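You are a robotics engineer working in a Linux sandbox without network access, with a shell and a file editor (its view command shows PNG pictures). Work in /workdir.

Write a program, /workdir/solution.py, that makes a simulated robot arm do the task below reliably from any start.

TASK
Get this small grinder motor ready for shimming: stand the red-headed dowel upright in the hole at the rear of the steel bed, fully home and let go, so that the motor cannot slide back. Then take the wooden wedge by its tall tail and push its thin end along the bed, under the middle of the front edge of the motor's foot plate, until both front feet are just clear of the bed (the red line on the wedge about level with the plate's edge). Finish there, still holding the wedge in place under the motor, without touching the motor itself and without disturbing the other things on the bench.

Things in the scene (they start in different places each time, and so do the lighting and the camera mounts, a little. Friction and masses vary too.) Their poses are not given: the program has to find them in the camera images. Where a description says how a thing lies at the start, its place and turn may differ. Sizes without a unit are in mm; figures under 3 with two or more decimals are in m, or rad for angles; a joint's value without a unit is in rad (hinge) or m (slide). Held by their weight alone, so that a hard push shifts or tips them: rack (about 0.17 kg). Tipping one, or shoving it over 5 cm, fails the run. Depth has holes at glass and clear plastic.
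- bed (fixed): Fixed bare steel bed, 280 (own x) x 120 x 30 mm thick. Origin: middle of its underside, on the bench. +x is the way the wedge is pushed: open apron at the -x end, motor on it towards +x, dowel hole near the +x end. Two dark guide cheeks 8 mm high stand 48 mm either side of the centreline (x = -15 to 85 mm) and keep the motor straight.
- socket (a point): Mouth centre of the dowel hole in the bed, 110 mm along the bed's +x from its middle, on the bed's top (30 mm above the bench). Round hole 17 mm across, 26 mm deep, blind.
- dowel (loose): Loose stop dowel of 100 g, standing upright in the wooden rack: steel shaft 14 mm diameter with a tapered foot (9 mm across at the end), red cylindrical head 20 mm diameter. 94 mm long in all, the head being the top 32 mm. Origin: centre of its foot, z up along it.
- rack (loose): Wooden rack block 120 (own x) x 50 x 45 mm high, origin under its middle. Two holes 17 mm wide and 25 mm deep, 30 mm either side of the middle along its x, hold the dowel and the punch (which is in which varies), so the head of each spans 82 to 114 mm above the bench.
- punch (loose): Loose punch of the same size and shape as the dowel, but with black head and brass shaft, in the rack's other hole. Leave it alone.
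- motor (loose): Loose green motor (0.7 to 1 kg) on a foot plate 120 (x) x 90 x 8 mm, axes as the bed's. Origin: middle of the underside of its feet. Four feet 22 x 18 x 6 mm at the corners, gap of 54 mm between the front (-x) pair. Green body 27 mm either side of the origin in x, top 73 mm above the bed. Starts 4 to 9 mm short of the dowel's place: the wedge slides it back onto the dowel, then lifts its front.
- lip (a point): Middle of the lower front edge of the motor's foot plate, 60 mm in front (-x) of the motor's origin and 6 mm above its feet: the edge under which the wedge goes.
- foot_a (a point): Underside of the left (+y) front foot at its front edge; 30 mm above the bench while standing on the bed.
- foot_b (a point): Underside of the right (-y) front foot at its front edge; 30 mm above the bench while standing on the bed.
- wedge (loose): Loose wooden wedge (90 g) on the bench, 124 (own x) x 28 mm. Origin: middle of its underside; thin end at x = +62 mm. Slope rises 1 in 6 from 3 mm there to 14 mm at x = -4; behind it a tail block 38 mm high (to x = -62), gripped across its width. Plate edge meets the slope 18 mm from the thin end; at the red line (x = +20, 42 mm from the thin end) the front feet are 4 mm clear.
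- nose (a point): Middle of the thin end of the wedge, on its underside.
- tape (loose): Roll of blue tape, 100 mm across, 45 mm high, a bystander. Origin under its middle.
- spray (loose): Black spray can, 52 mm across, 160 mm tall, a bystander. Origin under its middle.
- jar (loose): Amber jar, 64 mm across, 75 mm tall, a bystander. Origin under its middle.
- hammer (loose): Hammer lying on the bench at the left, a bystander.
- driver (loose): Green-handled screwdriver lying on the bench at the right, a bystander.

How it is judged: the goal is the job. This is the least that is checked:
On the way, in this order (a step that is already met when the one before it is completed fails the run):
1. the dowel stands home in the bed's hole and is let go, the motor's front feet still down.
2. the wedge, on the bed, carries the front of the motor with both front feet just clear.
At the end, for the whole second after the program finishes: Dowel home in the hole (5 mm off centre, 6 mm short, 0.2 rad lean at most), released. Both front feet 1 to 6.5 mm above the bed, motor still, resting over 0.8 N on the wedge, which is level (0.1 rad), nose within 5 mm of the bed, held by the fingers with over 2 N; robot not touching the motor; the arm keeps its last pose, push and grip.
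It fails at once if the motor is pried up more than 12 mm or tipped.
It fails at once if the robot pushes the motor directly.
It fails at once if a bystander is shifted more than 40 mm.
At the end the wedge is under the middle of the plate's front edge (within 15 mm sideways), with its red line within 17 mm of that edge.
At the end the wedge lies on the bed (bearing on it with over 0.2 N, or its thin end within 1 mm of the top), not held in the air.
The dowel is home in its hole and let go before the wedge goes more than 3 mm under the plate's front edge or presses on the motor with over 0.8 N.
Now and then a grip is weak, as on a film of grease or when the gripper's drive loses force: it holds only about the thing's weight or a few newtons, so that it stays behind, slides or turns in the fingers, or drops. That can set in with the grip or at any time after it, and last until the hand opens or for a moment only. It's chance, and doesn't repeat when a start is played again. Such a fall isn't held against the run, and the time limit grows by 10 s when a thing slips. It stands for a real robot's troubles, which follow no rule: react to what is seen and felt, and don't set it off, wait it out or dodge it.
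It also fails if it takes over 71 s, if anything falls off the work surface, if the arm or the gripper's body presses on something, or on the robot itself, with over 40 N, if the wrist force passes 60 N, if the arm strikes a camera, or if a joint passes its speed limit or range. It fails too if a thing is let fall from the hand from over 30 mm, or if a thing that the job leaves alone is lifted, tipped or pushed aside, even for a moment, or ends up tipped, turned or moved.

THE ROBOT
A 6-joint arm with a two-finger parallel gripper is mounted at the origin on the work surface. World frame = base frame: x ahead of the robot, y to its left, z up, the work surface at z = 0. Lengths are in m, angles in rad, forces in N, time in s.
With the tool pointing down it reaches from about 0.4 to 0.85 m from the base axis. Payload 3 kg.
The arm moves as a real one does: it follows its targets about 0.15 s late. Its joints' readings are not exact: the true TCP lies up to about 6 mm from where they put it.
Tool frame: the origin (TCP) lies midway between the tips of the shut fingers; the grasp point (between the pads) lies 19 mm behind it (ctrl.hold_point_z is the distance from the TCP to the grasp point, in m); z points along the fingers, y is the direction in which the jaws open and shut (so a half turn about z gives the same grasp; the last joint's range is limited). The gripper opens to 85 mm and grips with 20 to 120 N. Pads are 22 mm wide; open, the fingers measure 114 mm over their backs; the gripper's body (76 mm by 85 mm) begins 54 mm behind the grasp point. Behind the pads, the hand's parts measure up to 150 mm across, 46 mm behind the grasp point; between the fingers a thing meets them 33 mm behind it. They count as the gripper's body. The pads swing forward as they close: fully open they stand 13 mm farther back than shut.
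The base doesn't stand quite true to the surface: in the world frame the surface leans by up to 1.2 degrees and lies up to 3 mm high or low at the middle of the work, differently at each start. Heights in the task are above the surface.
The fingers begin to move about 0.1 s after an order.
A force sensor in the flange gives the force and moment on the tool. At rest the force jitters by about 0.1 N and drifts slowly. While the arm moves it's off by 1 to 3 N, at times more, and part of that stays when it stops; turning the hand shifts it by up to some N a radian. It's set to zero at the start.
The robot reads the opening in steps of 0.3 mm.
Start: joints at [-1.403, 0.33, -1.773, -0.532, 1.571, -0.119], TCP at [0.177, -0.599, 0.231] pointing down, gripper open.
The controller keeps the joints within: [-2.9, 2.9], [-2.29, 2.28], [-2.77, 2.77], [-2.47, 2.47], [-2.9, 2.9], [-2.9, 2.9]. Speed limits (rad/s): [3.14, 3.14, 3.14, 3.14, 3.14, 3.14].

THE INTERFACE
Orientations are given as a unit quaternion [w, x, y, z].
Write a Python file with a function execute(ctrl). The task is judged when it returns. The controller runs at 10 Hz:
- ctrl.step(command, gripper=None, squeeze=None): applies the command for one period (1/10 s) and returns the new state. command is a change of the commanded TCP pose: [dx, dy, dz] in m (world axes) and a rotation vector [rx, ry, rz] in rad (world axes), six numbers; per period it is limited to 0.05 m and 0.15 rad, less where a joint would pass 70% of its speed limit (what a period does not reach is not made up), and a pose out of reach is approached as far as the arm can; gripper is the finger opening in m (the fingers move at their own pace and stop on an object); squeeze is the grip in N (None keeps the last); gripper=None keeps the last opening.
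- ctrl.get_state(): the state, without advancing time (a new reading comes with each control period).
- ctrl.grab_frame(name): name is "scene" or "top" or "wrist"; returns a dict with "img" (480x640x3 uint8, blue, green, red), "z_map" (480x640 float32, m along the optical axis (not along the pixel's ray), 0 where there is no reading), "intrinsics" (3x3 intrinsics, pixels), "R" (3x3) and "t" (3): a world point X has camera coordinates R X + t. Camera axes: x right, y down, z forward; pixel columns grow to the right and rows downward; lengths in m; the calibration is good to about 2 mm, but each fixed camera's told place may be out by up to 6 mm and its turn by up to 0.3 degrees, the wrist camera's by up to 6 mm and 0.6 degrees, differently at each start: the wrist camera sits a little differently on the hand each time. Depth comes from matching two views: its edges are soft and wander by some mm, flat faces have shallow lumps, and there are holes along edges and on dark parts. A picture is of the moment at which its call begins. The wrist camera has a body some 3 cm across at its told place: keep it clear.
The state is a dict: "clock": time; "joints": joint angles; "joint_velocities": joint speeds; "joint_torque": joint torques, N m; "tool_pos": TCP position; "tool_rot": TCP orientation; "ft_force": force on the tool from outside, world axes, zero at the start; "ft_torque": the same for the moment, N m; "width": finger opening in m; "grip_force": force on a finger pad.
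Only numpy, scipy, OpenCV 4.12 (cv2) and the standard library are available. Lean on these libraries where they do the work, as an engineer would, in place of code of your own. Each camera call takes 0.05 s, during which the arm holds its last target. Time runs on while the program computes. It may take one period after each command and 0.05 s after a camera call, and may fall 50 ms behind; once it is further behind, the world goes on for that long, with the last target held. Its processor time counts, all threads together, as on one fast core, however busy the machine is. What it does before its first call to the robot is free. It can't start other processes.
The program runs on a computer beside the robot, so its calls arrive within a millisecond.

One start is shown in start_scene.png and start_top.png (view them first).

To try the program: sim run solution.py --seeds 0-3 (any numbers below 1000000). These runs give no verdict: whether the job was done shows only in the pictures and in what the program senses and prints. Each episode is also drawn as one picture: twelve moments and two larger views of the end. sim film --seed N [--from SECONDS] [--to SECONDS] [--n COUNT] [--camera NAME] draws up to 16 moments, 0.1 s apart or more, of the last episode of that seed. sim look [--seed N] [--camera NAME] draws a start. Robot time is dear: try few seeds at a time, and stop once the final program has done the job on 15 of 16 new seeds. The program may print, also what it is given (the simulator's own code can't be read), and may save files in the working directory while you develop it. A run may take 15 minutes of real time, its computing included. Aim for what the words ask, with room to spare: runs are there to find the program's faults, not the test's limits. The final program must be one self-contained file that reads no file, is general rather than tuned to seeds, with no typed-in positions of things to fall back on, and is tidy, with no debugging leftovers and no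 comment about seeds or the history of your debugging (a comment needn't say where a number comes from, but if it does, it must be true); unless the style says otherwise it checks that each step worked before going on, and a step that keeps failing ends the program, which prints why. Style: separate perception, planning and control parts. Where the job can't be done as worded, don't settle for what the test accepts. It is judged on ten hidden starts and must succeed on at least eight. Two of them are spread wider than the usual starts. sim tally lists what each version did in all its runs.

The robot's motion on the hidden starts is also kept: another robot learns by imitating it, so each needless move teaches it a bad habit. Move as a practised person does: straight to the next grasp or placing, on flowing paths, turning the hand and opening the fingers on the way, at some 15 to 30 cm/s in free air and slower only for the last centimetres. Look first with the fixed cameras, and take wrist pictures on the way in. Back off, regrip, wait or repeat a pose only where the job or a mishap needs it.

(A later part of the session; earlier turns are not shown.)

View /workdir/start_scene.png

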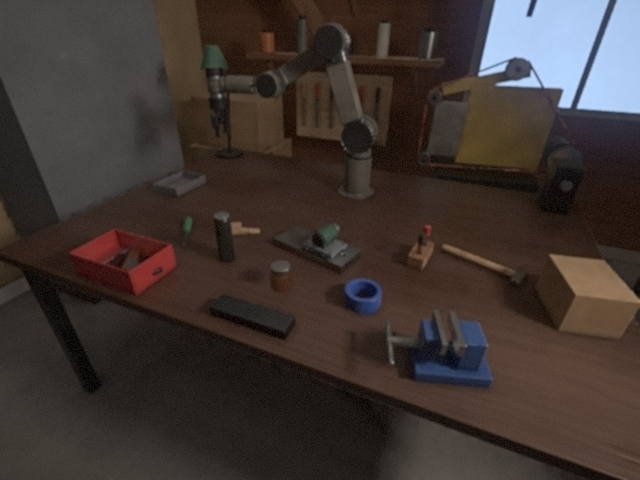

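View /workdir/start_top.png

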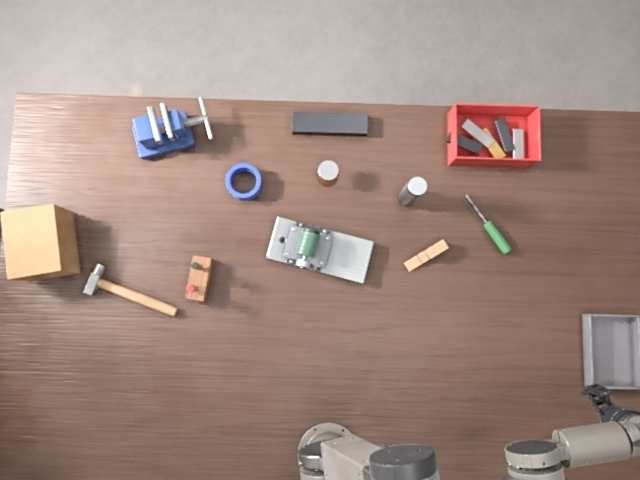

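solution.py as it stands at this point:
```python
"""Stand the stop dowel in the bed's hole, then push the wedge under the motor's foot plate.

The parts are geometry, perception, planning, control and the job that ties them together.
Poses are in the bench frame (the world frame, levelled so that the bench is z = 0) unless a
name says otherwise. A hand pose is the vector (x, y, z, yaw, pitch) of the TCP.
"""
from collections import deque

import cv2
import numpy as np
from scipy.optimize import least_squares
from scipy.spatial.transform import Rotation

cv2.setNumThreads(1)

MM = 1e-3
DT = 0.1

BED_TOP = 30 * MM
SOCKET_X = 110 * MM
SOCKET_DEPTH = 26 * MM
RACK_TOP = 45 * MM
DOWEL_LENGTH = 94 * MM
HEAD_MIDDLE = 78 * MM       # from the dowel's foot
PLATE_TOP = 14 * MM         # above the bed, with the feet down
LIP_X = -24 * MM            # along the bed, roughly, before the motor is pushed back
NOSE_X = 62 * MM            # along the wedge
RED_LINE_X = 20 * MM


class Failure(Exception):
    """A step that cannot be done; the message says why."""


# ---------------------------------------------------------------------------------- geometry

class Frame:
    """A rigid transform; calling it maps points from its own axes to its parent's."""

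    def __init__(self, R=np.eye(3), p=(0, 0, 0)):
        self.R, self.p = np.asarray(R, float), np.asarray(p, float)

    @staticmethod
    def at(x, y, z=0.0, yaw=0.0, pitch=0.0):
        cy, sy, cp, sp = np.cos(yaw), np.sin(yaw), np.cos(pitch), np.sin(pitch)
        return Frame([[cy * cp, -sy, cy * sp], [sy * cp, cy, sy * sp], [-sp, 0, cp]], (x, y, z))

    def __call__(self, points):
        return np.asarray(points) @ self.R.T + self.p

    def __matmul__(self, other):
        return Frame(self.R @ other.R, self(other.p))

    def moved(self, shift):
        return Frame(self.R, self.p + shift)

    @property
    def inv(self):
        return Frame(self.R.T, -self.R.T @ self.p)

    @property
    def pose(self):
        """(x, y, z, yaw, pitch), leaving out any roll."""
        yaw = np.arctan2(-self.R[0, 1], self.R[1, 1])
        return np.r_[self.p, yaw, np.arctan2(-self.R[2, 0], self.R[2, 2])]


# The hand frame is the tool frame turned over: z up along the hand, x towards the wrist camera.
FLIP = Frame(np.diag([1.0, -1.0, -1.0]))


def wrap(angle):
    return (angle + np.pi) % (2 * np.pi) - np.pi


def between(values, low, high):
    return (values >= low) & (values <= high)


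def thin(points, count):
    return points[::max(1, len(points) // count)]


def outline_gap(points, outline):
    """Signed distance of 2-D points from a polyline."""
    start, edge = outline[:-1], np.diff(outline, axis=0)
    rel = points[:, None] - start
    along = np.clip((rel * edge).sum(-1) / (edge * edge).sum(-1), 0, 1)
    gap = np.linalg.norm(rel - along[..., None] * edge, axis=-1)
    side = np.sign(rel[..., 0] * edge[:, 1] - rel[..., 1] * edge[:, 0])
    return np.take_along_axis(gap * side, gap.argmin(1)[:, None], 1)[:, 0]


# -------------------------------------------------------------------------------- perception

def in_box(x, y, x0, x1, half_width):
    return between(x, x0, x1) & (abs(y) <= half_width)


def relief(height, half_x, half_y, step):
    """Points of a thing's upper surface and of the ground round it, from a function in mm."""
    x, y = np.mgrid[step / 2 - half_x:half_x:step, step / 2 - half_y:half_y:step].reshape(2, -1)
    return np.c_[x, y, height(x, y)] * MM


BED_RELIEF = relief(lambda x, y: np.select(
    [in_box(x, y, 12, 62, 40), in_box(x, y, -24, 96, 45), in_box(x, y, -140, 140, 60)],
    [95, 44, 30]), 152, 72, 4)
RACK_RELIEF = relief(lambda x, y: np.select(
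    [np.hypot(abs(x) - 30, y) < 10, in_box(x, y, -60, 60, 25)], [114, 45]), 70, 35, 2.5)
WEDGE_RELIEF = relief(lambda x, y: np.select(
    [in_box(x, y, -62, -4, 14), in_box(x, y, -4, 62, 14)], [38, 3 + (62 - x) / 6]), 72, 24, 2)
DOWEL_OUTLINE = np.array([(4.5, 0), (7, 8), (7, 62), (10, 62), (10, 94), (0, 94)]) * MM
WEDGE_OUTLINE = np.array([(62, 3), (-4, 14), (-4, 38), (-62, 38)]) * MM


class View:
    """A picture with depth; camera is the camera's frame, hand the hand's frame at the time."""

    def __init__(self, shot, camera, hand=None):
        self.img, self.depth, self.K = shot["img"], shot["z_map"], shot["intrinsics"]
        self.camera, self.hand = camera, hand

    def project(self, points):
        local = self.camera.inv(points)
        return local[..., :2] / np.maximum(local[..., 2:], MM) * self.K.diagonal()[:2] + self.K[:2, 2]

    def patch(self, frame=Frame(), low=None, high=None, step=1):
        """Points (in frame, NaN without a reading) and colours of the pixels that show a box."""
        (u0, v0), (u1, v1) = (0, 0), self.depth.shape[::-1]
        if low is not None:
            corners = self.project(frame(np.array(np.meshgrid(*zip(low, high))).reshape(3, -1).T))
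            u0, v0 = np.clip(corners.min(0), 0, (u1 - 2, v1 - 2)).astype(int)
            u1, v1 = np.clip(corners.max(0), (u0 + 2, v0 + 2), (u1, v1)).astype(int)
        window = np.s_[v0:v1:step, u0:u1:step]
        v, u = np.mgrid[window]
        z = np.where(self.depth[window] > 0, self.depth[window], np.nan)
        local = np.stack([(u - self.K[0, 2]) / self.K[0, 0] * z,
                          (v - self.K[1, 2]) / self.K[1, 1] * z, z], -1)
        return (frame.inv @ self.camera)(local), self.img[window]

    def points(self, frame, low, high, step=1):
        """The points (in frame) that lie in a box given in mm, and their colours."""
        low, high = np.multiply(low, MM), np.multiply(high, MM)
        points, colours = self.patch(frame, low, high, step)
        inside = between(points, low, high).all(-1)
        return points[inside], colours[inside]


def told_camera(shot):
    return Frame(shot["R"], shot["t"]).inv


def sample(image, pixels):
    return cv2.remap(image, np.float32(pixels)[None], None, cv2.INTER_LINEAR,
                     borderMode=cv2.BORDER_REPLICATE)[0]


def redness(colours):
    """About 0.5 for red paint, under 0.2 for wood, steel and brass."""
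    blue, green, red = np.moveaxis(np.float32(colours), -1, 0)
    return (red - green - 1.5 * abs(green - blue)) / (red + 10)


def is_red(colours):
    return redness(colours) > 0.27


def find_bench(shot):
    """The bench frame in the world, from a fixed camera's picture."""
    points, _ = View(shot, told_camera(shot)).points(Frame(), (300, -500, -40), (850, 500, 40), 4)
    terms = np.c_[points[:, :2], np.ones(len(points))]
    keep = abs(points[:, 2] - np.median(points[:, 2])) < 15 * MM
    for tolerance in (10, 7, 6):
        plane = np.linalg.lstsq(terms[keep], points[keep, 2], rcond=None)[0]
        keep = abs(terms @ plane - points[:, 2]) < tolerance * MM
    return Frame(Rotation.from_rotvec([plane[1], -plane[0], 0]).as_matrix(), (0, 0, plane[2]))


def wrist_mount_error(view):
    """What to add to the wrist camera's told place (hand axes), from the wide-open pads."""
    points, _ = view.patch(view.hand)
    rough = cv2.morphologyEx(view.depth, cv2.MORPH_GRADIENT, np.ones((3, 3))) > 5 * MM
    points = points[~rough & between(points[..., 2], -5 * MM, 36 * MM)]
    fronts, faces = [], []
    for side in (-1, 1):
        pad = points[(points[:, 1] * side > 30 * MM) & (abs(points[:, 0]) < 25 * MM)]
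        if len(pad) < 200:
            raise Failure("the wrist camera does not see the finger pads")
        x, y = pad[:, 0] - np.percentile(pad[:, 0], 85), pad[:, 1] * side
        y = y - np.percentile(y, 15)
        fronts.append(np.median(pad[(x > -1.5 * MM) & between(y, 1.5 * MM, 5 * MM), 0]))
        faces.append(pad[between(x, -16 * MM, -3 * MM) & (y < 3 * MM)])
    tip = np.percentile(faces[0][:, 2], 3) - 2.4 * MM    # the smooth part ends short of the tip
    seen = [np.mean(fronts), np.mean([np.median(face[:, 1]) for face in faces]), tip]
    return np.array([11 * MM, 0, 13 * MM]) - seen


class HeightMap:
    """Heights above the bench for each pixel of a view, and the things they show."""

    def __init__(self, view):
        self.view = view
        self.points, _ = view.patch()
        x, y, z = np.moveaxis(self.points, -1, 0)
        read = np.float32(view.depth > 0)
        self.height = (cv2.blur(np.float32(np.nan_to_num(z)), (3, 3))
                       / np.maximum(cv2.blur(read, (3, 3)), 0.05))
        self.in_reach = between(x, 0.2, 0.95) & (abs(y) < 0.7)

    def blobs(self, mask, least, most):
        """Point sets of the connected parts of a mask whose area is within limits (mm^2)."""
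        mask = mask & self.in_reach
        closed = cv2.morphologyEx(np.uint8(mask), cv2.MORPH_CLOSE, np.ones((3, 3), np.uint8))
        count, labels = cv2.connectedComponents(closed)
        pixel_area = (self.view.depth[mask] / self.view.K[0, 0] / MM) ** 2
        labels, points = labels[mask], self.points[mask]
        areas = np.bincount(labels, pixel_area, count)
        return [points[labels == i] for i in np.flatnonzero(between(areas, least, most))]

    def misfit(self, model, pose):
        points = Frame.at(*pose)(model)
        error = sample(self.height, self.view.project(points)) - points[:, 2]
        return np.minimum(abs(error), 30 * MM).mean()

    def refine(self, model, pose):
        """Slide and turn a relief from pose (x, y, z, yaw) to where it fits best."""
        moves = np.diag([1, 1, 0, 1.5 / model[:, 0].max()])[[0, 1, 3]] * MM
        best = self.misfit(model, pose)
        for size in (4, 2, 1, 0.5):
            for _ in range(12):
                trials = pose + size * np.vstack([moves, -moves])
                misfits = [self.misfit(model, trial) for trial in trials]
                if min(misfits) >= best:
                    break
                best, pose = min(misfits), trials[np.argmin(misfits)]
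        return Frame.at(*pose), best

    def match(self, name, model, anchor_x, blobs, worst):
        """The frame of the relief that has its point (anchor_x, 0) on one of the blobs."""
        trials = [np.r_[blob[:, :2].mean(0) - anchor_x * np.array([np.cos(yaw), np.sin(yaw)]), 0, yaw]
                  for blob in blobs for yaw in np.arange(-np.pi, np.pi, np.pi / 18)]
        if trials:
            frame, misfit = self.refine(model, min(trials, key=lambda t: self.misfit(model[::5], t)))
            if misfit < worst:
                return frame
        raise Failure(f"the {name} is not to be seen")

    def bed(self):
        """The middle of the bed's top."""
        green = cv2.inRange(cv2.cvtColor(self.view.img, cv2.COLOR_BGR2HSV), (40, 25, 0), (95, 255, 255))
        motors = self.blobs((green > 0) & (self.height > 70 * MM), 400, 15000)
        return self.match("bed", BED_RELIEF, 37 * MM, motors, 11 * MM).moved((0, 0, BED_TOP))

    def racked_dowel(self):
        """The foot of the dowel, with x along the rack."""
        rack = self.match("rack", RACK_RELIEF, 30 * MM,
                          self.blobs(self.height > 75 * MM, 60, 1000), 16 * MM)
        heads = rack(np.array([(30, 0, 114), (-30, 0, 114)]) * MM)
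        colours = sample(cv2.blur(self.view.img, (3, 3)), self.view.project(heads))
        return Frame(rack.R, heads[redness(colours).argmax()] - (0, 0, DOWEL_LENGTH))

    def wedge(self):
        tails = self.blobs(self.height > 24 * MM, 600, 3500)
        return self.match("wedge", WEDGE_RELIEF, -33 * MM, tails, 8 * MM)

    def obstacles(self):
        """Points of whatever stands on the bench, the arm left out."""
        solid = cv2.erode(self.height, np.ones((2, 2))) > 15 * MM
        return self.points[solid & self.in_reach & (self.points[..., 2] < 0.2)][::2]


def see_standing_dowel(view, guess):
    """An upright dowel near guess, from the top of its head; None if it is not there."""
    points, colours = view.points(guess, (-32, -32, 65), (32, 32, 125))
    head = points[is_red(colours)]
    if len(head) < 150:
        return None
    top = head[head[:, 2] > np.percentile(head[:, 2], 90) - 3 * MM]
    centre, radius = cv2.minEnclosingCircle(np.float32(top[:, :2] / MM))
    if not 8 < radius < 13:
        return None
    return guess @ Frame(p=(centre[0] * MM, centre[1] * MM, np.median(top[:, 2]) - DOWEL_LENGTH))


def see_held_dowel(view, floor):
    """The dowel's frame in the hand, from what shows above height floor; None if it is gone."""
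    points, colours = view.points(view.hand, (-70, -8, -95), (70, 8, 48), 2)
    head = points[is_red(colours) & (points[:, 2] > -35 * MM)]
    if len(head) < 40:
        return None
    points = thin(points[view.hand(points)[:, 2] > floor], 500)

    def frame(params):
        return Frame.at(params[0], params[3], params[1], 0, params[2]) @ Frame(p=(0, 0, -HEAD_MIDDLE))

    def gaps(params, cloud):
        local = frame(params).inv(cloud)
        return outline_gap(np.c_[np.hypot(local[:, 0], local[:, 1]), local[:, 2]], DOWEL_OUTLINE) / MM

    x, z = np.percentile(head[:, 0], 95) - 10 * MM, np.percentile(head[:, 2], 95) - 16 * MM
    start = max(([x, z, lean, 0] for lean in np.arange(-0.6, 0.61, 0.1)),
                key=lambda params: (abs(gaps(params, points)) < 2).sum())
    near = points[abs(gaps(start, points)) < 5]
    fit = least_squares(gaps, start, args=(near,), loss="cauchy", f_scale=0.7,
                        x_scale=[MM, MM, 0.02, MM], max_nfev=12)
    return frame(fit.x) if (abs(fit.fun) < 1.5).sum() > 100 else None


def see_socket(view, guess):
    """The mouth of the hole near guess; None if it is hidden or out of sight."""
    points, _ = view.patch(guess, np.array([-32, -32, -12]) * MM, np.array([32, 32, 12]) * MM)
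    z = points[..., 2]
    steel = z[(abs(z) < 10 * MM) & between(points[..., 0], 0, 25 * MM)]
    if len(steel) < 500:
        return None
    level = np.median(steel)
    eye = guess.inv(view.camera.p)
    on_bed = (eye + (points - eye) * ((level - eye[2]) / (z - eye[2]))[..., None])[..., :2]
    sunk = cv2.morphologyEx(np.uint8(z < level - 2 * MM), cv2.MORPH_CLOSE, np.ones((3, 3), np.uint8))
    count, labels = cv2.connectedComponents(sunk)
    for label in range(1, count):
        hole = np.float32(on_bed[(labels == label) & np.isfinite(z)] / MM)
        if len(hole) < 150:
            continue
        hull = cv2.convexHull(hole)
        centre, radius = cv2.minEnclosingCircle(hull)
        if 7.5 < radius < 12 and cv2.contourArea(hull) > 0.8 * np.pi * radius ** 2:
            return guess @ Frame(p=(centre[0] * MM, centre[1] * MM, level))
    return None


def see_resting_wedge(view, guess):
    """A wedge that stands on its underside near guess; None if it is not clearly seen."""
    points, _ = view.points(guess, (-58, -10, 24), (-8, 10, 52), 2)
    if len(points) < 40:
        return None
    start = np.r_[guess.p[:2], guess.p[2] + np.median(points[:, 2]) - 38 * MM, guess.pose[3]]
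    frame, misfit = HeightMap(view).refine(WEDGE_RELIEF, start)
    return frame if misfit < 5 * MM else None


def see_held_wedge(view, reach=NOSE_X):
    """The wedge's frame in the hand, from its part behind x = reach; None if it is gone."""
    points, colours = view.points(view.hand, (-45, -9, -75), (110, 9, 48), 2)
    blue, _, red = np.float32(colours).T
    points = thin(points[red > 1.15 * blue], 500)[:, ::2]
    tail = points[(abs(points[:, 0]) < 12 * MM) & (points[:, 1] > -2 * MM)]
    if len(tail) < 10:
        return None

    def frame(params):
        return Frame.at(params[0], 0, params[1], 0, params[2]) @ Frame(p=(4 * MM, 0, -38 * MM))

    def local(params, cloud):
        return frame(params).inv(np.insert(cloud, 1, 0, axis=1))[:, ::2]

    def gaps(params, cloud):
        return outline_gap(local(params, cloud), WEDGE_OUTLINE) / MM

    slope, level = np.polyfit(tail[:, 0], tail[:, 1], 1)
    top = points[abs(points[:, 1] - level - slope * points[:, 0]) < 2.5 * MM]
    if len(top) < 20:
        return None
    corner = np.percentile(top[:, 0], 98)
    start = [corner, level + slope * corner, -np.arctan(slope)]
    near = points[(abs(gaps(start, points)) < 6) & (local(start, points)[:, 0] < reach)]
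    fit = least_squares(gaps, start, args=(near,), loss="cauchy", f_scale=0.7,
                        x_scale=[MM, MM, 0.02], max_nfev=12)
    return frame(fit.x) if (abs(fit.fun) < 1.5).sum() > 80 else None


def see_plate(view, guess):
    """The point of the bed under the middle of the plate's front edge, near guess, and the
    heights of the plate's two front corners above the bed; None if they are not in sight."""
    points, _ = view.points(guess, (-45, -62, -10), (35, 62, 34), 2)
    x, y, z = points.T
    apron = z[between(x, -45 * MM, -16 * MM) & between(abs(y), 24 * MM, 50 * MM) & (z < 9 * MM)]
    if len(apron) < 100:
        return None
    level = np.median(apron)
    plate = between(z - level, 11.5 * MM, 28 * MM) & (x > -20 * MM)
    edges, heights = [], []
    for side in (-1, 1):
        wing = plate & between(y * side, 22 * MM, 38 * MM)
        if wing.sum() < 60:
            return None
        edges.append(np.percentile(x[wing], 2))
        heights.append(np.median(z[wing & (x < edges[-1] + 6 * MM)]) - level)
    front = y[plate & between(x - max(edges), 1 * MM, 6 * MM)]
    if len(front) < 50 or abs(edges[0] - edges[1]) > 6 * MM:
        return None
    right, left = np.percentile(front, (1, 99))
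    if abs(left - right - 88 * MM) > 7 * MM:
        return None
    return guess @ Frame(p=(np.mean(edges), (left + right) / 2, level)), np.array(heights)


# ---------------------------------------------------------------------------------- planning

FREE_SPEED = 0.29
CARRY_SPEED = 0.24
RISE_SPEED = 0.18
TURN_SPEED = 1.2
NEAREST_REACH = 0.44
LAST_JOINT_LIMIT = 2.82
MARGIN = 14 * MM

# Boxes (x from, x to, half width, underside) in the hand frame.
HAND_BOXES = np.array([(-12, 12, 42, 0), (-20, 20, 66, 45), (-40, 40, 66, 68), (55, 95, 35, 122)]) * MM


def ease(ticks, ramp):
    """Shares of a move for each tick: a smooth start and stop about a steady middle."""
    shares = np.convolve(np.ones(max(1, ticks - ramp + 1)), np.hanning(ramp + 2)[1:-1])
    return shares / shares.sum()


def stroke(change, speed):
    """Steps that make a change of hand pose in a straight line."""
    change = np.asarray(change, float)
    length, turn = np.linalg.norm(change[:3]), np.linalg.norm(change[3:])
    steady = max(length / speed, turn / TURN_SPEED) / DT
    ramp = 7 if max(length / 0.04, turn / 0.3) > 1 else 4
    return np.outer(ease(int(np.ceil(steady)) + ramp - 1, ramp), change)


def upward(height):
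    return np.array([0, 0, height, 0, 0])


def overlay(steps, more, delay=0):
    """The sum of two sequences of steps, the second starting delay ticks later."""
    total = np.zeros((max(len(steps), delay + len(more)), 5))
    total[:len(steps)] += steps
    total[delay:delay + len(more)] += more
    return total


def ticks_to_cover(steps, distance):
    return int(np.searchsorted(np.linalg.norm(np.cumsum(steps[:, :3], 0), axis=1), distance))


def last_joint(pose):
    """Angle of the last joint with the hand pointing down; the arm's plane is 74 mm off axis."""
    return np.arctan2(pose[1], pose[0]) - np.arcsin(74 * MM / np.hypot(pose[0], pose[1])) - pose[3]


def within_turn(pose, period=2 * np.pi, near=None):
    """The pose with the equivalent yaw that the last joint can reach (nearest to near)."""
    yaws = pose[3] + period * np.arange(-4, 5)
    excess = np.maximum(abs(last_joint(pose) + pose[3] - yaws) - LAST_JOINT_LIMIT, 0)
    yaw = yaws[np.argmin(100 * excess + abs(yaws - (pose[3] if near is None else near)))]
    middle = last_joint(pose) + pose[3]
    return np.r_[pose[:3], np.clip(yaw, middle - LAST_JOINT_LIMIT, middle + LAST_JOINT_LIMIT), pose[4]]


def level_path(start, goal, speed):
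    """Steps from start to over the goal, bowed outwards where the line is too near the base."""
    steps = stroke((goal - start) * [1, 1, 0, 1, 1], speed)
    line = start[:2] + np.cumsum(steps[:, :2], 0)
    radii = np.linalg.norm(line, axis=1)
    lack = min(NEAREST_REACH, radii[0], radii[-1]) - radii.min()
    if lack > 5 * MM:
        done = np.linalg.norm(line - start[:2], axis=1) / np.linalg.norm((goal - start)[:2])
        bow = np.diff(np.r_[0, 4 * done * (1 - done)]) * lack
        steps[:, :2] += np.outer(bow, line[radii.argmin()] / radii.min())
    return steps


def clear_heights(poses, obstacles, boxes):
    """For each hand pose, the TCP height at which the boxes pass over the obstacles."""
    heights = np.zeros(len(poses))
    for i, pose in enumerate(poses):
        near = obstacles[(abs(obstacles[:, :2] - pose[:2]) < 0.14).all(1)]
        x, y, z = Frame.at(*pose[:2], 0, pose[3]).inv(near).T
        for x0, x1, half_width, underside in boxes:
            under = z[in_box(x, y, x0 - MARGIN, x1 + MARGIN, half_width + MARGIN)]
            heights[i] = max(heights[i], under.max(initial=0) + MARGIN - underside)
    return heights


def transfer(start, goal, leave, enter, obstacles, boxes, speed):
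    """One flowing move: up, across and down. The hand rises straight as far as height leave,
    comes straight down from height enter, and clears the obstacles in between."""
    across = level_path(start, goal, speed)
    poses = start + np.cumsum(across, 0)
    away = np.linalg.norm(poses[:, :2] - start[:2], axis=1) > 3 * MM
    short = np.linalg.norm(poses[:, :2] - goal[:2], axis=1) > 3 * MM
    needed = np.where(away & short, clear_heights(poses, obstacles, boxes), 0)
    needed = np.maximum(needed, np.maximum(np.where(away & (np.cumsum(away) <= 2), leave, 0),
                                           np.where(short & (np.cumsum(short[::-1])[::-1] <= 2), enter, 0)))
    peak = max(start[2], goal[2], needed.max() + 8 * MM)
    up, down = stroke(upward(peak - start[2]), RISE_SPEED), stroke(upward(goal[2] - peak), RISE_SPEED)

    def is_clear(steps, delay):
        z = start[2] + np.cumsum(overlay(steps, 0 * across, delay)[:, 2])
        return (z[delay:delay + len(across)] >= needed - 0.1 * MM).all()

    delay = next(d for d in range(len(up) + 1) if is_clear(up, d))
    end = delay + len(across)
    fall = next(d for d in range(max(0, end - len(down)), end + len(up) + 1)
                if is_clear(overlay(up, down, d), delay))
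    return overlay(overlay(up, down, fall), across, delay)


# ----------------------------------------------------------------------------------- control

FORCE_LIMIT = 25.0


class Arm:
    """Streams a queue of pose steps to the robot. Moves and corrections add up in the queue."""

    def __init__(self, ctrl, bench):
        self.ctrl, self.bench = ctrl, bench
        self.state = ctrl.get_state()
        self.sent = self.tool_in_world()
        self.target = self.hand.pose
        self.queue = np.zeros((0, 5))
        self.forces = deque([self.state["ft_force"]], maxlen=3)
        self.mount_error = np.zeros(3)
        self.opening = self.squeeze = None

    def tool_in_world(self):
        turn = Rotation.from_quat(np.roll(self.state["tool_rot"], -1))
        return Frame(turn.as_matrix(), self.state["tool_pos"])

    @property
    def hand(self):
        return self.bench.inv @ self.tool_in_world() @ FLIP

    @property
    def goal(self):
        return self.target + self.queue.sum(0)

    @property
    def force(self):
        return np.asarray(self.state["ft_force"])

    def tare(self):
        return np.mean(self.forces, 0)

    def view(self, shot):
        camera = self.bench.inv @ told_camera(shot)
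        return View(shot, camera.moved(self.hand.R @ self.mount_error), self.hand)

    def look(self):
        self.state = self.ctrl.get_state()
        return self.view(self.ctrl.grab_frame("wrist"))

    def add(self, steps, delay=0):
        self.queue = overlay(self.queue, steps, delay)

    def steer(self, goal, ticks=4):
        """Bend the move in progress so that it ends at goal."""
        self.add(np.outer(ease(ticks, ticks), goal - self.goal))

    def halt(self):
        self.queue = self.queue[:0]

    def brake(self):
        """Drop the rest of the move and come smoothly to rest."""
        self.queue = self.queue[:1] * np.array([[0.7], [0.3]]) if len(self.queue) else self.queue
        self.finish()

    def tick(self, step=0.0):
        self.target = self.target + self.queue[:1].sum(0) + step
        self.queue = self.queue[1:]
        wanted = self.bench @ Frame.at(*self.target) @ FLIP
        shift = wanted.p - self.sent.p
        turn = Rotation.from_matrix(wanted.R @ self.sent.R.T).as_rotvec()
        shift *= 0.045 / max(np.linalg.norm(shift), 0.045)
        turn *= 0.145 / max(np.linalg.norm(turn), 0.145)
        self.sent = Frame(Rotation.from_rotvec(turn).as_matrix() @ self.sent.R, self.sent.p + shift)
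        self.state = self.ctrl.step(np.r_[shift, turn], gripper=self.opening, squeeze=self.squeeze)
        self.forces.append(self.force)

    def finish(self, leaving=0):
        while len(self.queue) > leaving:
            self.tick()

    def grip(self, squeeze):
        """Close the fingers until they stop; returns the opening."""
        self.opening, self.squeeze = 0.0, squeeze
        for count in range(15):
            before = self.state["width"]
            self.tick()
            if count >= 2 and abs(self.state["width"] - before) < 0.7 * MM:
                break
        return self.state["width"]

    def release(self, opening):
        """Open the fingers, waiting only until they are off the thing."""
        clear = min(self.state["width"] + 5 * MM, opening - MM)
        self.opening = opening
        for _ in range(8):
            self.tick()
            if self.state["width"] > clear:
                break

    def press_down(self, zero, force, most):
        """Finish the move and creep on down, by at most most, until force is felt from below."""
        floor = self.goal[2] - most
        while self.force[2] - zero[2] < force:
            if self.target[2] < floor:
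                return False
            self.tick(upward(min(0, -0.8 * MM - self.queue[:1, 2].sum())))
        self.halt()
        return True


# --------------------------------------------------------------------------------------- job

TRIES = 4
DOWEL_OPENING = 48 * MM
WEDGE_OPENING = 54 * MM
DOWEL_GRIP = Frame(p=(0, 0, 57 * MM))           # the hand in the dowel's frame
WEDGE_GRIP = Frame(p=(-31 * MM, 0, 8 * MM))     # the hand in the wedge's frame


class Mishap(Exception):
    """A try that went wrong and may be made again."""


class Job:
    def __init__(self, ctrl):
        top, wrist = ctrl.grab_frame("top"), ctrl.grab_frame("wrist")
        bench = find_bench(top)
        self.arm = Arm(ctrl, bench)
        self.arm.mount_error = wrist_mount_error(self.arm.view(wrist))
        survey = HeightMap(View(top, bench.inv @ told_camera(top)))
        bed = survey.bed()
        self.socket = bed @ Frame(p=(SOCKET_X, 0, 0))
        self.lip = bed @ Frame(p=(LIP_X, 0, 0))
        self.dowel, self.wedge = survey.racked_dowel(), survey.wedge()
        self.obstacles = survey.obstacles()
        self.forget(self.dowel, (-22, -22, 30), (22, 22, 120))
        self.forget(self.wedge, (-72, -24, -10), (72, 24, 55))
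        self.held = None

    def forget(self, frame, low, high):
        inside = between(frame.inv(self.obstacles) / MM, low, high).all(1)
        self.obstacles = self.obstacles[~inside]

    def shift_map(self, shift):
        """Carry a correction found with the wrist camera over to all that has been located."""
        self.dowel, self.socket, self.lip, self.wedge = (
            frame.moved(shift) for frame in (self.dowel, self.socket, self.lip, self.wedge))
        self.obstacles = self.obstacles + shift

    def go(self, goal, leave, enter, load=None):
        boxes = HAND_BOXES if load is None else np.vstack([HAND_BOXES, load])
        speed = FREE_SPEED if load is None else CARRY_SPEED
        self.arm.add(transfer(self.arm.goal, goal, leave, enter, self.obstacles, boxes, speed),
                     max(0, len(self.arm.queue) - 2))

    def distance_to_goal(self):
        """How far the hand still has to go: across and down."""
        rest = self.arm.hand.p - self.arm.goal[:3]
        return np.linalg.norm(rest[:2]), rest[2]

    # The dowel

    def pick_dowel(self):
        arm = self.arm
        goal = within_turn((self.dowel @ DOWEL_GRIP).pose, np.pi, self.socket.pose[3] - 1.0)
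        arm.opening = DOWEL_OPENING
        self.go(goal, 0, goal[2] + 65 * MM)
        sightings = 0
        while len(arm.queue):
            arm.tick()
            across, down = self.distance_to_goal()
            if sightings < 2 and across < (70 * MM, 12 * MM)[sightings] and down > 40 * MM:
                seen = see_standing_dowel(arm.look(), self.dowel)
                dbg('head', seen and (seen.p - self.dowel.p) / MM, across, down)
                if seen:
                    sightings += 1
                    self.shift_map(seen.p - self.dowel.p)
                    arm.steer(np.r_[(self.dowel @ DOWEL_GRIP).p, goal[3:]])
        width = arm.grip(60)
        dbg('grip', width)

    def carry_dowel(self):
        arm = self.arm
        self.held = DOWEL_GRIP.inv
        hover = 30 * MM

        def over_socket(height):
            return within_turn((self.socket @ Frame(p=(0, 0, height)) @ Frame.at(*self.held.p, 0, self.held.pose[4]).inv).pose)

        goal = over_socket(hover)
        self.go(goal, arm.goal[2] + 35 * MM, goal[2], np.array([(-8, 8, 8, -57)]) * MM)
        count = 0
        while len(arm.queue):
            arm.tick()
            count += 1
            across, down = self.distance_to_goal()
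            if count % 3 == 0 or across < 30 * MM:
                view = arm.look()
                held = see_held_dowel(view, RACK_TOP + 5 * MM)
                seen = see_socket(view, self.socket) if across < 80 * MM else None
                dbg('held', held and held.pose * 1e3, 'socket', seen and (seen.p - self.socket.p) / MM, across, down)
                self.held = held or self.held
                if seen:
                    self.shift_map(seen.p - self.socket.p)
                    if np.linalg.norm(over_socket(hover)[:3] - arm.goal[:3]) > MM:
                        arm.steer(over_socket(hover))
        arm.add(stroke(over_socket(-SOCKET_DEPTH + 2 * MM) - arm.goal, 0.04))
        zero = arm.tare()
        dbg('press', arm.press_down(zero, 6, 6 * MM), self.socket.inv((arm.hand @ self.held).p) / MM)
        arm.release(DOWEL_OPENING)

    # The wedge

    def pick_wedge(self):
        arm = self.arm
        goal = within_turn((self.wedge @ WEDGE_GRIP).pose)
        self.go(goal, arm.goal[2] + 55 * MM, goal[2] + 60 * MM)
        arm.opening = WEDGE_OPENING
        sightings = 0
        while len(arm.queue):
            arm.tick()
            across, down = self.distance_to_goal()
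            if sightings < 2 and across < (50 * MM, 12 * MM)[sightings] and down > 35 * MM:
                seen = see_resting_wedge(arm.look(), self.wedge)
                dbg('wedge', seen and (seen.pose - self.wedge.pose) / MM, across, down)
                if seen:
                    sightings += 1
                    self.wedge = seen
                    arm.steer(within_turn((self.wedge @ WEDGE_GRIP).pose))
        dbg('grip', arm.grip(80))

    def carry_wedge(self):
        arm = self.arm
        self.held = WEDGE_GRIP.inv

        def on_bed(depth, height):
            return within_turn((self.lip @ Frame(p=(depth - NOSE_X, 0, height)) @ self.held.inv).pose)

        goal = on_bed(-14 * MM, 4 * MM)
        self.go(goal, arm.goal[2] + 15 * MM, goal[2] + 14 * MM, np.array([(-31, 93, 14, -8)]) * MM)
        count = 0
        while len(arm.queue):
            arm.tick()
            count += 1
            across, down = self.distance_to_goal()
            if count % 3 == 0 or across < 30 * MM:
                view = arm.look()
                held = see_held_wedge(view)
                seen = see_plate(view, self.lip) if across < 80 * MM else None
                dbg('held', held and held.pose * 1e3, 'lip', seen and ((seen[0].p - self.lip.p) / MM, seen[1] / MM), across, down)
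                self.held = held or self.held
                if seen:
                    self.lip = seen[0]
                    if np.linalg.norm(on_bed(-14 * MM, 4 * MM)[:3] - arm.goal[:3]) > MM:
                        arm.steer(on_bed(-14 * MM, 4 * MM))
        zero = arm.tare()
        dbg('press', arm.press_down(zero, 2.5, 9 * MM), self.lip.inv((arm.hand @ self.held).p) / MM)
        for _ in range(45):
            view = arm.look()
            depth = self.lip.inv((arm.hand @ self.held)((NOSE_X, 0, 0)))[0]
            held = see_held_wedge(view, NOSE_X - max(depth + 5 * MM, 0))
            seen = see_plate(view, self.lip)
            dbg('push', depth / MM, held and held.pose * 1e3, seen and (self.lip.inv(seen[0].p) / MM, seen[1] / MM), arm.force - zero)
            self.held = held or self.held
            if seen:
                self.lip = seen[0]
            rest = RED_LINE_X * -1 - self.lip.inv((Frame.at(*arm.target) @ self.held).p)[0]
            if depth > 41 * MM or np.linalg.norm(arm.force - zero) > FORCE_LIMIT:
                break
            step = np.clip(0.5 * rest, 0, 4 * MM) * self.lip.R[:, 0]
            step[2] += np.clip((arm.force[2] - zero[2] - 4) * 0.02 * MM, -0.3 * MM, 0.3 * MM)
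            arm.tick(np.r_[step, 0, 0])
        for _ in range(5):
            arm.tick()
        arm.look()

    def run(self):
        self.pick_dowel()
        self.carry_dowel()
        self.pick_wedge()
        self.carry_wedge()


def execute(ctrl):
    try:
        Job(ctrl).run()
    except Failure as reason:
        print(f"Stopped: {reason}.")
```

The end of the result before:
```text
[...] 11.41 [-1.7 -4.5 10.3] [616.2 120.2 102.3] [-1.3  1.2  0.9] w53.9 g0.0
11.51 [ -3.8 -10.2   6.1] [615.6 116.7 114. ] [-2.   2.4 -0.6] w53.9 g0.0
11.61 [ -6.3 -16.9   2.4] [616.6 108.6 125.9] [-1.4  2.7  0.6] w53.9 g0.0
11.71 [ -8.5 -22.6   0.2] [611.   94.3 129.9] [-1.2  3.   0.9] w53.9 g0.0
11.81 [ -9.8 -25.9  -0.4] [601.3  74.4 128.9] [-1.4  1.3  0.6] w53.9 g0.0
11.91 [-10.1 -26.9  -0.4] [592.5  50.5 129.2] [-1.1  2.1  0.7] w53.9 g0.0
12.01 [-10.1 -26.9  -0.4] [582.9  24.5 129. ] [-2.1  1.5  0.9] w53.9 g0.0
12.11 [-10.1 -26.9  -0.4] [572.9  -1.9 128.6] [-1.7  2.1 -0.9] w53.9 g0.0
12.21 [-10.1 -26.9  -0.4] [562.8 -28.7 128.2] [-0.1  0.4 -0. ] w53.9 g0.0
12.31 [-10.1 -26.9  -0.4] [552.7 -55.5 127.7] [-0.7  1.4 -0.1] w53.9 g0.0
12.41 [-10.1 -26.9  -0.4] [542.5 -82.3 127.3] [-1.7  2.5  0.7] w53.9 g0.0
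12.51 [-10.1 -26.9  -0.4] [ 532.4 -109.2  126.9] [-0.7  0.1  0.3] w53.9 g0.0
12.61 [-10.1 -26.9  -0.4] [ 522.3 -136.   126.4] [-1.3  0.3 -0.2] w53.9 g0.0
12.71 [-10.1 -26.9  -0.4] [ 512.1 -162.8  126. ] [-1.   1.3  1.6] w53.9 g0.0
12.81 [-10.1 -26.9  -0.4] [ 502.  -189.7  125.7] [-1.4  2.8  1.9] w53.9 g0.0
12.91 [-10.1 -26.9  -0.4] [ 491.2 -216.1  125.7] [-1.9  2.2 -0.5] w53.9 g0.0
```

```bash
cd /workdir; cat > ed.py <<'E'
s=open('work.py').read()
def rep(a,b):
    global s
    assert s.count(a)==1,(s.count(a),a)
    s=s.replace(a,b)
def block(a,b,new):
    global s
    i=s.index(a);j=s.index(b,i)
    s=s[:i]+new+s[j:]
def save(): open('work.py','w').write(s)
E
cat > e1.py <<'E'
from ed import *
block('def see_held_wedge(','    plate = between(z - level','''def see_held_wedge(view, before, reach):
    """The wedge's frame in the hand, from its part behind x = reach; None if it is not seen.
    The pads can hold it askew; where too little shows to tell, the skew is as in before."""
    points, colours = view.points(view.hand, (-45, -45, -75), (110, 45, 48), 2)
    points = points[is_wood(colours)]
    middle = points[abs(points[:, 1]) < 7 * MM]
    tail = thin(middle[(abs(middle[:, 0]) < 12 * MM) & (middle[:, 2] > -2 * MM)], 80)
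    if len(tail) < 10:
        return None
    slope, level = siegelslopes(tail[:, 2], tail[:, 0])
    top = middle[abs(middle[:, 2] - level - slope * middle[:, 0]) < 2.5 * MM]
    if len(top) < 20:
        return None
    corner = np.percentile(top[:, 0], 98)
    wedge = Frame.at(corner, 0, level + slope * corner, 0, -np.arctan(slope)) @ Frame(p=(4 * MM, 0, -38 * MM))

    local = wedge.inv(thin(points[points[:, 2] > wedge((40 * MM, 0, 3 * MM))[2]], 4000))
    local = local[(abs(outline_gap(local[:, ::2], WEDGE_OUTLINE)) < 2.5 * MM) & (local[:, 0] < reach)]
    spine = []
    for x in np.array([-13, 6, 15, 24, 33]) * MM:
        row = local[abs(local[:, 0] - x) < 3 * MM, 1]
        if len(row) > 20 and between(np.ptp(np.percentile(row, (2, 98))), 23 * MM, 31 * MM):
            spine.append((x, np.percentile(row, (2, 98)).mean()))
    if len(spine) >= 4:
        skew, offset = np.polyfit(*np.transpose(spine), 1)
    else:
        skew, offset = np.tan(before.pose[3]), before.p[1]
    wedge = wedge @ Frame.at(0, offset, 0, np.arctan(skew))

    def gaps(params, cloud):
        local = Frame.at(params[0], 0, params[1], 0, params[2]).inv(cloud)
        return outline_gap(local[:, ::2], WEDGE_OUTLINE) / MM

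    local = wedge.inv(points)
    local = thin(local[(abs(local[:, 1]) < 9 * MM) & (local[:, 0] < reach)], 400)
    near = local[abs(gaps(np.zeros(3), local)) < 5]
    if len(near) < 80:
        return None
    fit = least_squares(gaps, np.zeros(3), args=(near,), loss="cauchy", f_scale=0.7,
                        x_scale=[MM, MM, 0.02], max_nfev=10)
    return wedge @ Frame.at(fit.x[0], 0, fit.x[1], 0, fit.x[2]) if (abs(fit.fun) < 1.5).sum() > 80 else None


def see_apron(view, guess):
    """The point guess, before the motor, put at the height of the bed; None if that is not seen."""
    points, _ = view.points(guess, (-55, -50, -10), (-12, 50, 9), 2)
    heights = points[abs(points[:, 1]) > 24 * MM, 2]
    return guess @ Frame(p=(0, 0, np.median(heights))) if len(heights) > 100 else None


def see_plate(view, guess):
    """The point of the bed under the middle of the plate's front edge, near guess, and how far
    the two front feet are off the bed; (None, None) if the edge is not in sight."""
    apron = see_apron(view, guess)
    if not apron:
        return None, None
    x, y, z = view.points(apron, (-20, -62, 11.5), (35, 62, 28), 2)[0].T
''')
block('    plate = between(z - level','# ------','''    edges, lifts = [], []
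    for side in (-1, 1):
        wing = between(y * side, 22 * MM, 38 * MM)
        if wing.sum() < 60:
            return None, None
        edges.append(np.percentile(x[wing], 2))
        lifts.append(np.median(z[wing & (x < edges[-1] + 6 * MM)]) - PLATE_TOP)
    front = y[between(x - max(edges), 1 * MM, 6 * MM)]
    if len(front) < 50 or abs(edges[0] - edges[1]) > 6 * MM:
        return None, None
    right, left = np.percentile(front, (1, 99))
    if abs(left - right - 88 * MM) > 7 * MM:
        return None, None
    return apron @ Frame(p=(np.mean(edges), (left + right) / 2, 0)), np.array(lifts)


''')
rep('LAST_JOINT_LIMIT = 2.82','LAST_JOINT_LIMIT = 2.87')
rep('np.argmin(100 * abs(excess)','np.argmin(30 * abs(excess)')
block('def holding_at(','def level_path','''def holding_at(target, held, yaw):
    """The hand pose that puts a held thing level at the point target, heading along yaw."""
    turn = (Frame.at(0, 0, 0, yaw) @ held.inv).pose[3:]
    return within_turn(np.r_[target - Frame.at(0, 0, 0, *turn)(held.p), turn], yaw)


''')
rep('''        needed[first] = max(needed[first], start[2] + leave)
        needed[last] = max(needed[last], goal[2] + enter)''','''        needed[first] = max(needed[first], start[2] + leave if leave else 0)
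        needed[last] = max(needed[last], goal[2] + enter if enter else 0)''')
rep('self.target[2] - self.goal[2] + MM - drop','self.target[2] - self.goal[2] - drop')
rep('''    def tare(self):
        return np.mean(list(self.forces)[-3:], 0)
''','''    @property
    def felt(self):
        return self.force - self.zero

    def tare(self):
        """Take the present force reading as no contact; its offset wanders as the arm moves."""
        self.zero = np.mean(list(self.forces)[-3:], 0)
''')
rep('''        self.mount_error = np.zeros(3)
''','''        self.zero = self.force
        self.mount_error = np.zeros(3)
''')
rep('''        zero = self.tare()
        self.add(''','''        self.tare()
        self.add(''')
rep('felt = self.force - zero\n            if felt[2] > T','felt = self.felt\n            if felt[2] > T')
rep('''        self.arm.grip(part.squeeze)
''','''        self.arm.tare()
        self.arm.grip(part.squeeze)
''')
block('        gates, count = [50 * MM, 12 * MM], 0','    def search(','''        rises, gates, looked = [8 * MM, 22 * MM], [60 * MM, 16 * MM], 0
        for count in range(120):
            arm.tick()
            if not self.has(part):
                arm.brake()
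                raise Mishap(f"the {part.name} slipped out of the fingers")
            moved = arm.hand.p - start
            lifting = np.linalg.norm(moved[:2]) < 6 * MM
            near = gates and np.linalg.norm((arm.hand.p - arm.goal[:3])[:2]) < gates[0]
            risen = rises and moved[2] > rises[0]
            if near or risen or count - looked > 6:
                view, looked, rises = arm.look(), count, [rise for rise in rises if rise > moved[2]]
                self.held = see_held(view) or self.held
                slipped = np.linalg.norm(self.held(part.shell) - gripped(part.shell), axis=1).max() > SLIP
                dbg('carry', self.held.pose / MM, slipped, arm.state['grip_force'])
                if slipped and lifting and not near:
                    arm.halt()
                    arm.steer(np.r_[start[:2], arm.goal[2:]])
                    arm.press_down((arm.hand @ self.held)(part.shell)[:, 2].min() - rested)
                    arm.release(part.opening)
                    raise Mishap(f"the {part.name} slid in the fingers")
                sighted = near and sight(view)
                if sighted:
                    gates.pop(0)
                if sighted or slipped:
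                    gripped = self.held
                    dbg('steer', (goal() - arm.goal) / MM, (arm.hand.p - arm.goal[:3]) / MM)
                    arm.steer(goal())
            if not gates and len(arm.queue) <= 3:
                return
            if not len(arm.queue) and near and np.linalg.norm(arm.hand.p - arm.goal[:3]) < 2 * MM:
                break
        if len(gates) == 2:
            raise Failure(f"the {part.name}'s place is not to be seen")

''')
rep('''        self.rack_hole = self.dowel
''','''        self.rack_hole = dowel_approach(self.dowel, bed.pose[3])
''')
rep('def lying_dowel_grasp(','''def dowel_approach(dowel, yaw):
    """The racked dowel's frame, turned as far towards yaw as keeps the fingers off the punch."""
    offset = wrap(2 * (dowel.pose[3] - yaw + 0.8)) / 2 - 0.8
    return Frame.at(*dowel.p, yaw + offset - np.clip(offset, -0.65, 0.65))


def lying_dowel_grasp(''')
rep('''        near = yaw - 1.0 if hole is self.rack_hole else yaw
        return within_turn((hole @ Frame(p=foot) @ DOWEL_GRIP).pose, near, np.pi)''','''        return within_turn((hole @ Frame(p=foot) @ DOWEL_GRIP).pose, yaw - 0.5, np.pi)''')
rep('"""An upright dowel is taken with the jaws across the rack or the bed, over its hole."""','"""The jaws shut over the hole that a dowel stands in, so that they right it if it leans."""')
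rep('''            yaw = self.socket.pose[3]
            return within_turn(holding_at(self.socket((0, 0, height)), self.held, yaw + turn), yaw)''','''            return holding_at(self.socket((0, 0, height)), self.held, self.socket.pose[3] + turn)''')
rep("turn = turns[np.maximum(lack, 0).argmin()]","turn = turns[np.maximum(lack, 5 * MM).argmin()]")
rep('see_held_wedge(view, NOSE_X - covered)','see_held_wedge(view, self.held, NOSE_X - covered)')
rep('''            yaw = self.lip.pose[3]
            return within_turn(holding_at(self.lip((-22 * MM - NOSE_X, 0, 2 * MM)), self.held, yaw), yaw)''','''            return holding_at(self.lip((-20 * MM - NOSE_X, 0, 1.5 * MM)), self.held, self.lip.pose[3])''')
rep('''            lip, _ = see_plate(view, self.lip)
            self.lip = lip or self.lip
            return lip
''','''            lip = see_plate(view, self.lip)[0] or see_apron(view, self.lip)
            self.lip = lip or self.lip
            return lip
''')
rep('''self.see_wedge_in_hand, sight)
''','''self.see_wedge_in_hand, sight)
        self.arm.tare()
''')
rep('''        self.held = WEDGE_GRIP.inv
''','''        self.held = self.arm.hand.inv @ self.wedge
''')
rep('zero, gripped, landed, speed = arm.tare(), self.held, False, 0.0\n        for _ in range(90):','gripped, landed, speed = self.held, False, 0.0\n        for _ in range(50):')
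rep('felt = arm.force - zero\n','felt = arm.felt\n')
rep('''            speed = np.clip(min(0.6 * rest + 0.4 * MM, speed + 1.5 * MM), 0, 5 * MM) if lip and held else 0
            aside = np.clip(-0.3 * aimed[1], -MM, MM) if aimed[0] < 10 * MM else 0''','''            if not held or (not lip and aimed[0] > 15 * MM):
                rest = -MM
            speed = np.clip(min(0.6 * rest + 0.4 * MM, speed + 2 * MM), 0, 5 * MM)
            aside = np.clip(-0.3 * aimed[1], -MM, MM) if aimed[0] < 16 * MM else 0''')
rep("rise = -np.clip(0.5 * aimed[2], 0.25 * MM, 2 * MM)","rise = -np.clip(0.5 * aimed[2], 0.3 * MM, 2 * MM)")
rep("            dbg('push'","            if _ % 2 == 0: dbg('push'")
rep("    points = thin(points, 4000)\n    for gate","    points = thin(points, 2000)\n    for gate")
save()
E
python3 e1.py; cat work.py harness.txt > dev.py; sim run dev.py --seeds 1; sim run dev.py --seeds 3
```

```text
seed 1: ran (21.42 s, 0.23 s of it while the program computed)
  peaks (forces smoothed over 0.04 s; joint_speed as a share of its limit): {'wrist_N': 30.24, 'joint_speed': 0.46}
  printed:
    4.03 sight dowel [ 4.7 -8.8  9.  -0.  -0. ] [ -4.3 -30.1  97. ]
    4.17 sight dowel [-0.   0.6 -0.1  0.   0. ] [-7.7 -3.7 66.3]
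    5.22 take 0.0192 34.6104 [  0.2   0.1 -58.6   0.   -7.2]
    5.22 lack [-2.  -3.6  0.8 -2.2  0.9]
    5.78 carry [  0.5  -0.3 -58.6  -0.  -10.8] False 34.4158
    5.92 carry [  0.3  -0.4 -58.6  -0.1  -8.5] False 34.4111
    6.67 carry [  0.2  -0.2 -58.6  -0.   -7.4] False 34.4549
    7.12 carry [  0.2  -0.  -58.5  -0.   -7.4] False 34.4386
    7.12 steer [ 1.2  1.2  1.1 -0.   0.2] [-23.   41.   38.7]
    7.47 carry [  0.1  -0.4 -58.6  -0.   -5. ] False 34.4403
    7.47 steer [-0.6 -0.9  0.   0.  -2.4] [-5.9  7.3 28.1]
    9.43 inserted [ -0.1   0.1 -26.2] [  0.3   0.1 -58.5  -0.   -8.4]
    9.78 released (array([ -0.3,  -0.4, -26.1]), np.float64(0.00499665268472749))
    12.62 sight wedge [ 5.  -3.5  2.8  3.   0. ] [ 12.7  46.5 107.7]
    12.97 sight wedge [-1.2 -0.4 -0.3 -2.   0. ] [-4.2  8.2 60.9]
    13.93 take 0.0281 64.8577 [ 25.1   2.5 -10.   94.5  13.5]
    14.47 carry [ 24.9   2.5 -10.   91.4  18. ] False 64.9739
    14.62 carry [ 25.    1.9 -10.  121.   16.8] False 64.9915
    15.38 carry [ 25.    2.3 -10.  105.7  16.4] False 64.9117
    16.12 carry [ 25.    2.5 -10.   89.5  15.8] False 64.9114
    16.27 carry [ 25.1   2.  -10.1 110.8  15.5] False 64.9011
    16.27 steer [ -0.9  -0.2   0.6 -16.3  -2.3] [-22.7 -29.   38.6]
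    16.52 carry [ 25.1   2.  -10.1 110.4  14.8] False 64.8945
    16.52 steer [-0.   0.   0.1  0.5  1.2] [-6.7 -7.5 26. ]
    16.57 push [-23.1   7.7  22.1] [ 25.2   2.  -10.1 111.7  15.8] None [ 0.4  0.4 -1.5] 64.9044
    16.88 push [-18.9  -0.3   6.1] [ 25.1   2.  -10.1 106.2  15.9] None [ 0.2  0.1 -0.9] 64.9184
    17.18 push [-9.3 -1.4  1.4] [ 25.1   2.1 -10.1 117.   17.4] [-0.3 -0.5] [0.5 0.6 0.1] 64.9828
    17.48 push [-5.7 -2.3 -0.3] [ 24.7   2.5 -10.1  96.6  24.4] [-0.3 -0.5] [ 1.7 -4.3 20.7] 66.8572
    Trouble driving the wedge: the hand met something in its way.
    17.73 push [-0.8 -1.7 -0.3] [ 25.    2.  -10.2 119.5  21. ] [-0.3 -0.4] [ 0.8 -3.6 21.8] 66.997
    18.02 push [-1.1 -2.6 -0.2] [ 24.8   2.2 -10.2  99.6  22.7] [-0.2 -0.5] [ 0.6 -1.7 12.5] 65.9081
    18.32 push [ 5.7 -0.6  1.5] [ 25.    2.3 -10.1 104.1  16.5] [-0.3 -0.5] [ 1.6  0.  -0.1] 65.0241
    18.62 push [10.2  0.5  0.8] [ 24.6   2.1 -10.4 113.3  27. ] [-0.3 -0.5] [ 0.7 -1.1 -4.5] 65.2123
    18.93 push [14.8  0.3  1.7] [ 24.7   2.1 -10.5 118.6  29.3] [1.6 1.3] [ 1.1 -2.3 -4. ] 65.1834
    19.27 push [24.5  0.4  1.9] [ 24.8   2.  -10.4 120.   28. ] [3.3 3. ] [ 0.8 -2.4 -3.9] 65.1811
    19.57 push [34.4 -0.3  1.9] [ 24.9   2.  -10.4 114.9  25.8] [4.9 4.8] [ 1.1 -2.7 -4.9] 65.2275
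    19.88 push [40.8 -0.1  1.7] [ 24.7   2.  -10.4 114.9  25.9] [5.9 5.7] [ 1.3 -2.2 -4.4] 65.2776
    Stopped: the red line is at the edge but the front feet are [5.9 5.7] mm up.
    record 1
seed 1 drawn, picture: /workdir/pics/film_17_1.png
1 run
seed 3: ran (20.79 s, 0.19 s of it while the program computed)
  peaks (forces smoothed over 0.04 s; joint_speed as a share of its limit): {'wrist_N': 38.47, 'joint_speed': 0.4}
  printed:
    4.00 sight dowel [ 0.5  8.7 -0.   0.   0. ] [ -9.6 -29.6  99.8]
    4.35 sight dowel [ 0.1 -0.1 -0.3 -0.   0. ] [ -2.6 -10.2  46.9]
    5.20 take 0.0192 34.7041 [  1.2   0.5 -58.1   0.   -9.3]
    5.20 lack [-1.5 -2.6 -1.5 -4.2 -1.4]
    5.75 carry [  1.1   0.3 -58.1   0.   -9.3] False 34.6017
    5.90 carry [  1.1   0.3 -58.    0.   -7.1] False 34.6017
    6.65 carry [  1.2   0.1 -58.    0.  -10.7] False 34.5376
    7.20 carry [  1.2   0.3 -58.    0.  -10.7] False 34.5334
    7.20 steer [ 2.1  0.7 -0.9 -0.   1.4] [ 2.7 42.2 32.8]
    7.45 carry [  1.2   0.5 -58.    0.1  -9.2] False 34.5352
    7.45 steer [ 0.2 -0.6 -0.1 -0.  -1.5] [ 1.8 12.9 30.8]
    9.30 inserted [ -0.5   0.1 -26.5] [  1.3   0.7 -58.    0.1 -10.3]
    9.65 released (array([ -0.4,  -0.8, -26.6]), np.float64(0.001869963449555599))
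    12.18 sight wedge [ 1.3 -5.  -1.2 10.6 -0. ] [  2.6  45.4 106.5]
    12.53 sight wedge [-0.5  0.  -0.4  0.  -0. ] [-1.   8.  61.2]
    13.48 take 0.027 69.3629 [24.6 -0.4 -9.5 18.5  4.9]
    14.03 carry [24.5 -0.1 -9.5  4.9  4.3] False 69.3328
    14.18 carry [ 24.7   0.4  -9.5 -17.3   3.3] False 69.3291
    14.93 carry [24.7 -0.  -9.6  5.2  6.8] False 69.2025
    14.93 steer [ 0.7 -0.  -1.4 13.4 -2. ] [-13.7 -56.7  29.5]
    15.28 carry [24.6  0.2 -9.5  4.5  5.4] False 69.2724
    15.28 steer [0.2 0.1 0.2 0.7 1.4] [ -2.1 -10.4  32.3]
    15.33 push [-27.4   0.3  32.4] [24.5  0.2 -9.5 -7.7  8.2] None [0.5 0.  0.2] 69.2887
    15.63 push [-15.4  -1.2  14.2] [24.5  0.1 -9.5  4.2  4.4] [-0.  -0.3] [ 0.3  1.1 -0.4] 69.2801
    15.93 push [-6.8 -0.6  1.8] [24.5 -0.  -9.5  4.9  4.5] [-0.  -0.2] [ 0.5 -0.2 -0.5] 69.2749
    16.23 push [-3.3 -0.8  0.4] [24.5  0.1 -9.5 -4.3  6.8] [-0.1 -0.2] [ 0.8 -0.7 -0.2] 69.275
    16.53 push [-2.8 -0.5  0.2] [24.5 -0.  -9.5  4.5  5.8] [-0.  -0.1] [-0.1 -0.8  5.1] 69.667
    16.83 push [-1.4 -1.1 -0. ] [24.5  0.1 -9.5 -4.7  6.2] [-0.1 -0.1] [ 0.5 -2.6 10.5] 70.636
    Trouble driving the wedge: the hand met something in its way.
    17.23 push [ 7.2 -2.  -0.1] [24.6 -0.  -9.3 -2.5  3. ] [ 0. -0.] [-0.1 -8.7 38.9] 74.6312
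    17.53 push [ 7.6 -0.9 -0. ] [24.6 -0.  -9.5  2.5  3.8] [ 0.1 -0. ] [ 2.5 -1.1 10.1] 70.859
    17.83 push [13.7  0.6  0.5] [24.5  0.1 -9.6 -0.  10.4] [ 0.1 -0. ] [ 1.4 -1.5 -4.8] 69.0435
    18.13 push [14.2  0.7  1.4] [24.4 -0.  -9.6  4.9  8. ] [0.8 0.6] [ 1.1 -1.2 -4.5] 69.0757
    18.43 push [22.2 -0.6  1.8] [24.4 -0.  -9.6  2.2  9.5] [2.6 2.5] [ 1.3 -2.6 -4.2] 69.0811
    18.73 push [32.  -0.7  1.9] [24.5 -0.  -9.6  5.8  9.6] [4.4 4.3] [ 0.7 -1.4 -5.1] 69.078
    19.03 push [39.6 -0.8  1.8] [24.4  0.  -9.6  5.8  8.1] [5.5 5.4] [ 0.7 -1.8 -4.5] 69.0632
    Stopped: the red line is at the edge but the front feet are [5.7 5.5] mm up.
    record 2
seed 3 drawn, picture: /workdir/pics/film_18_3.png
1 run
```

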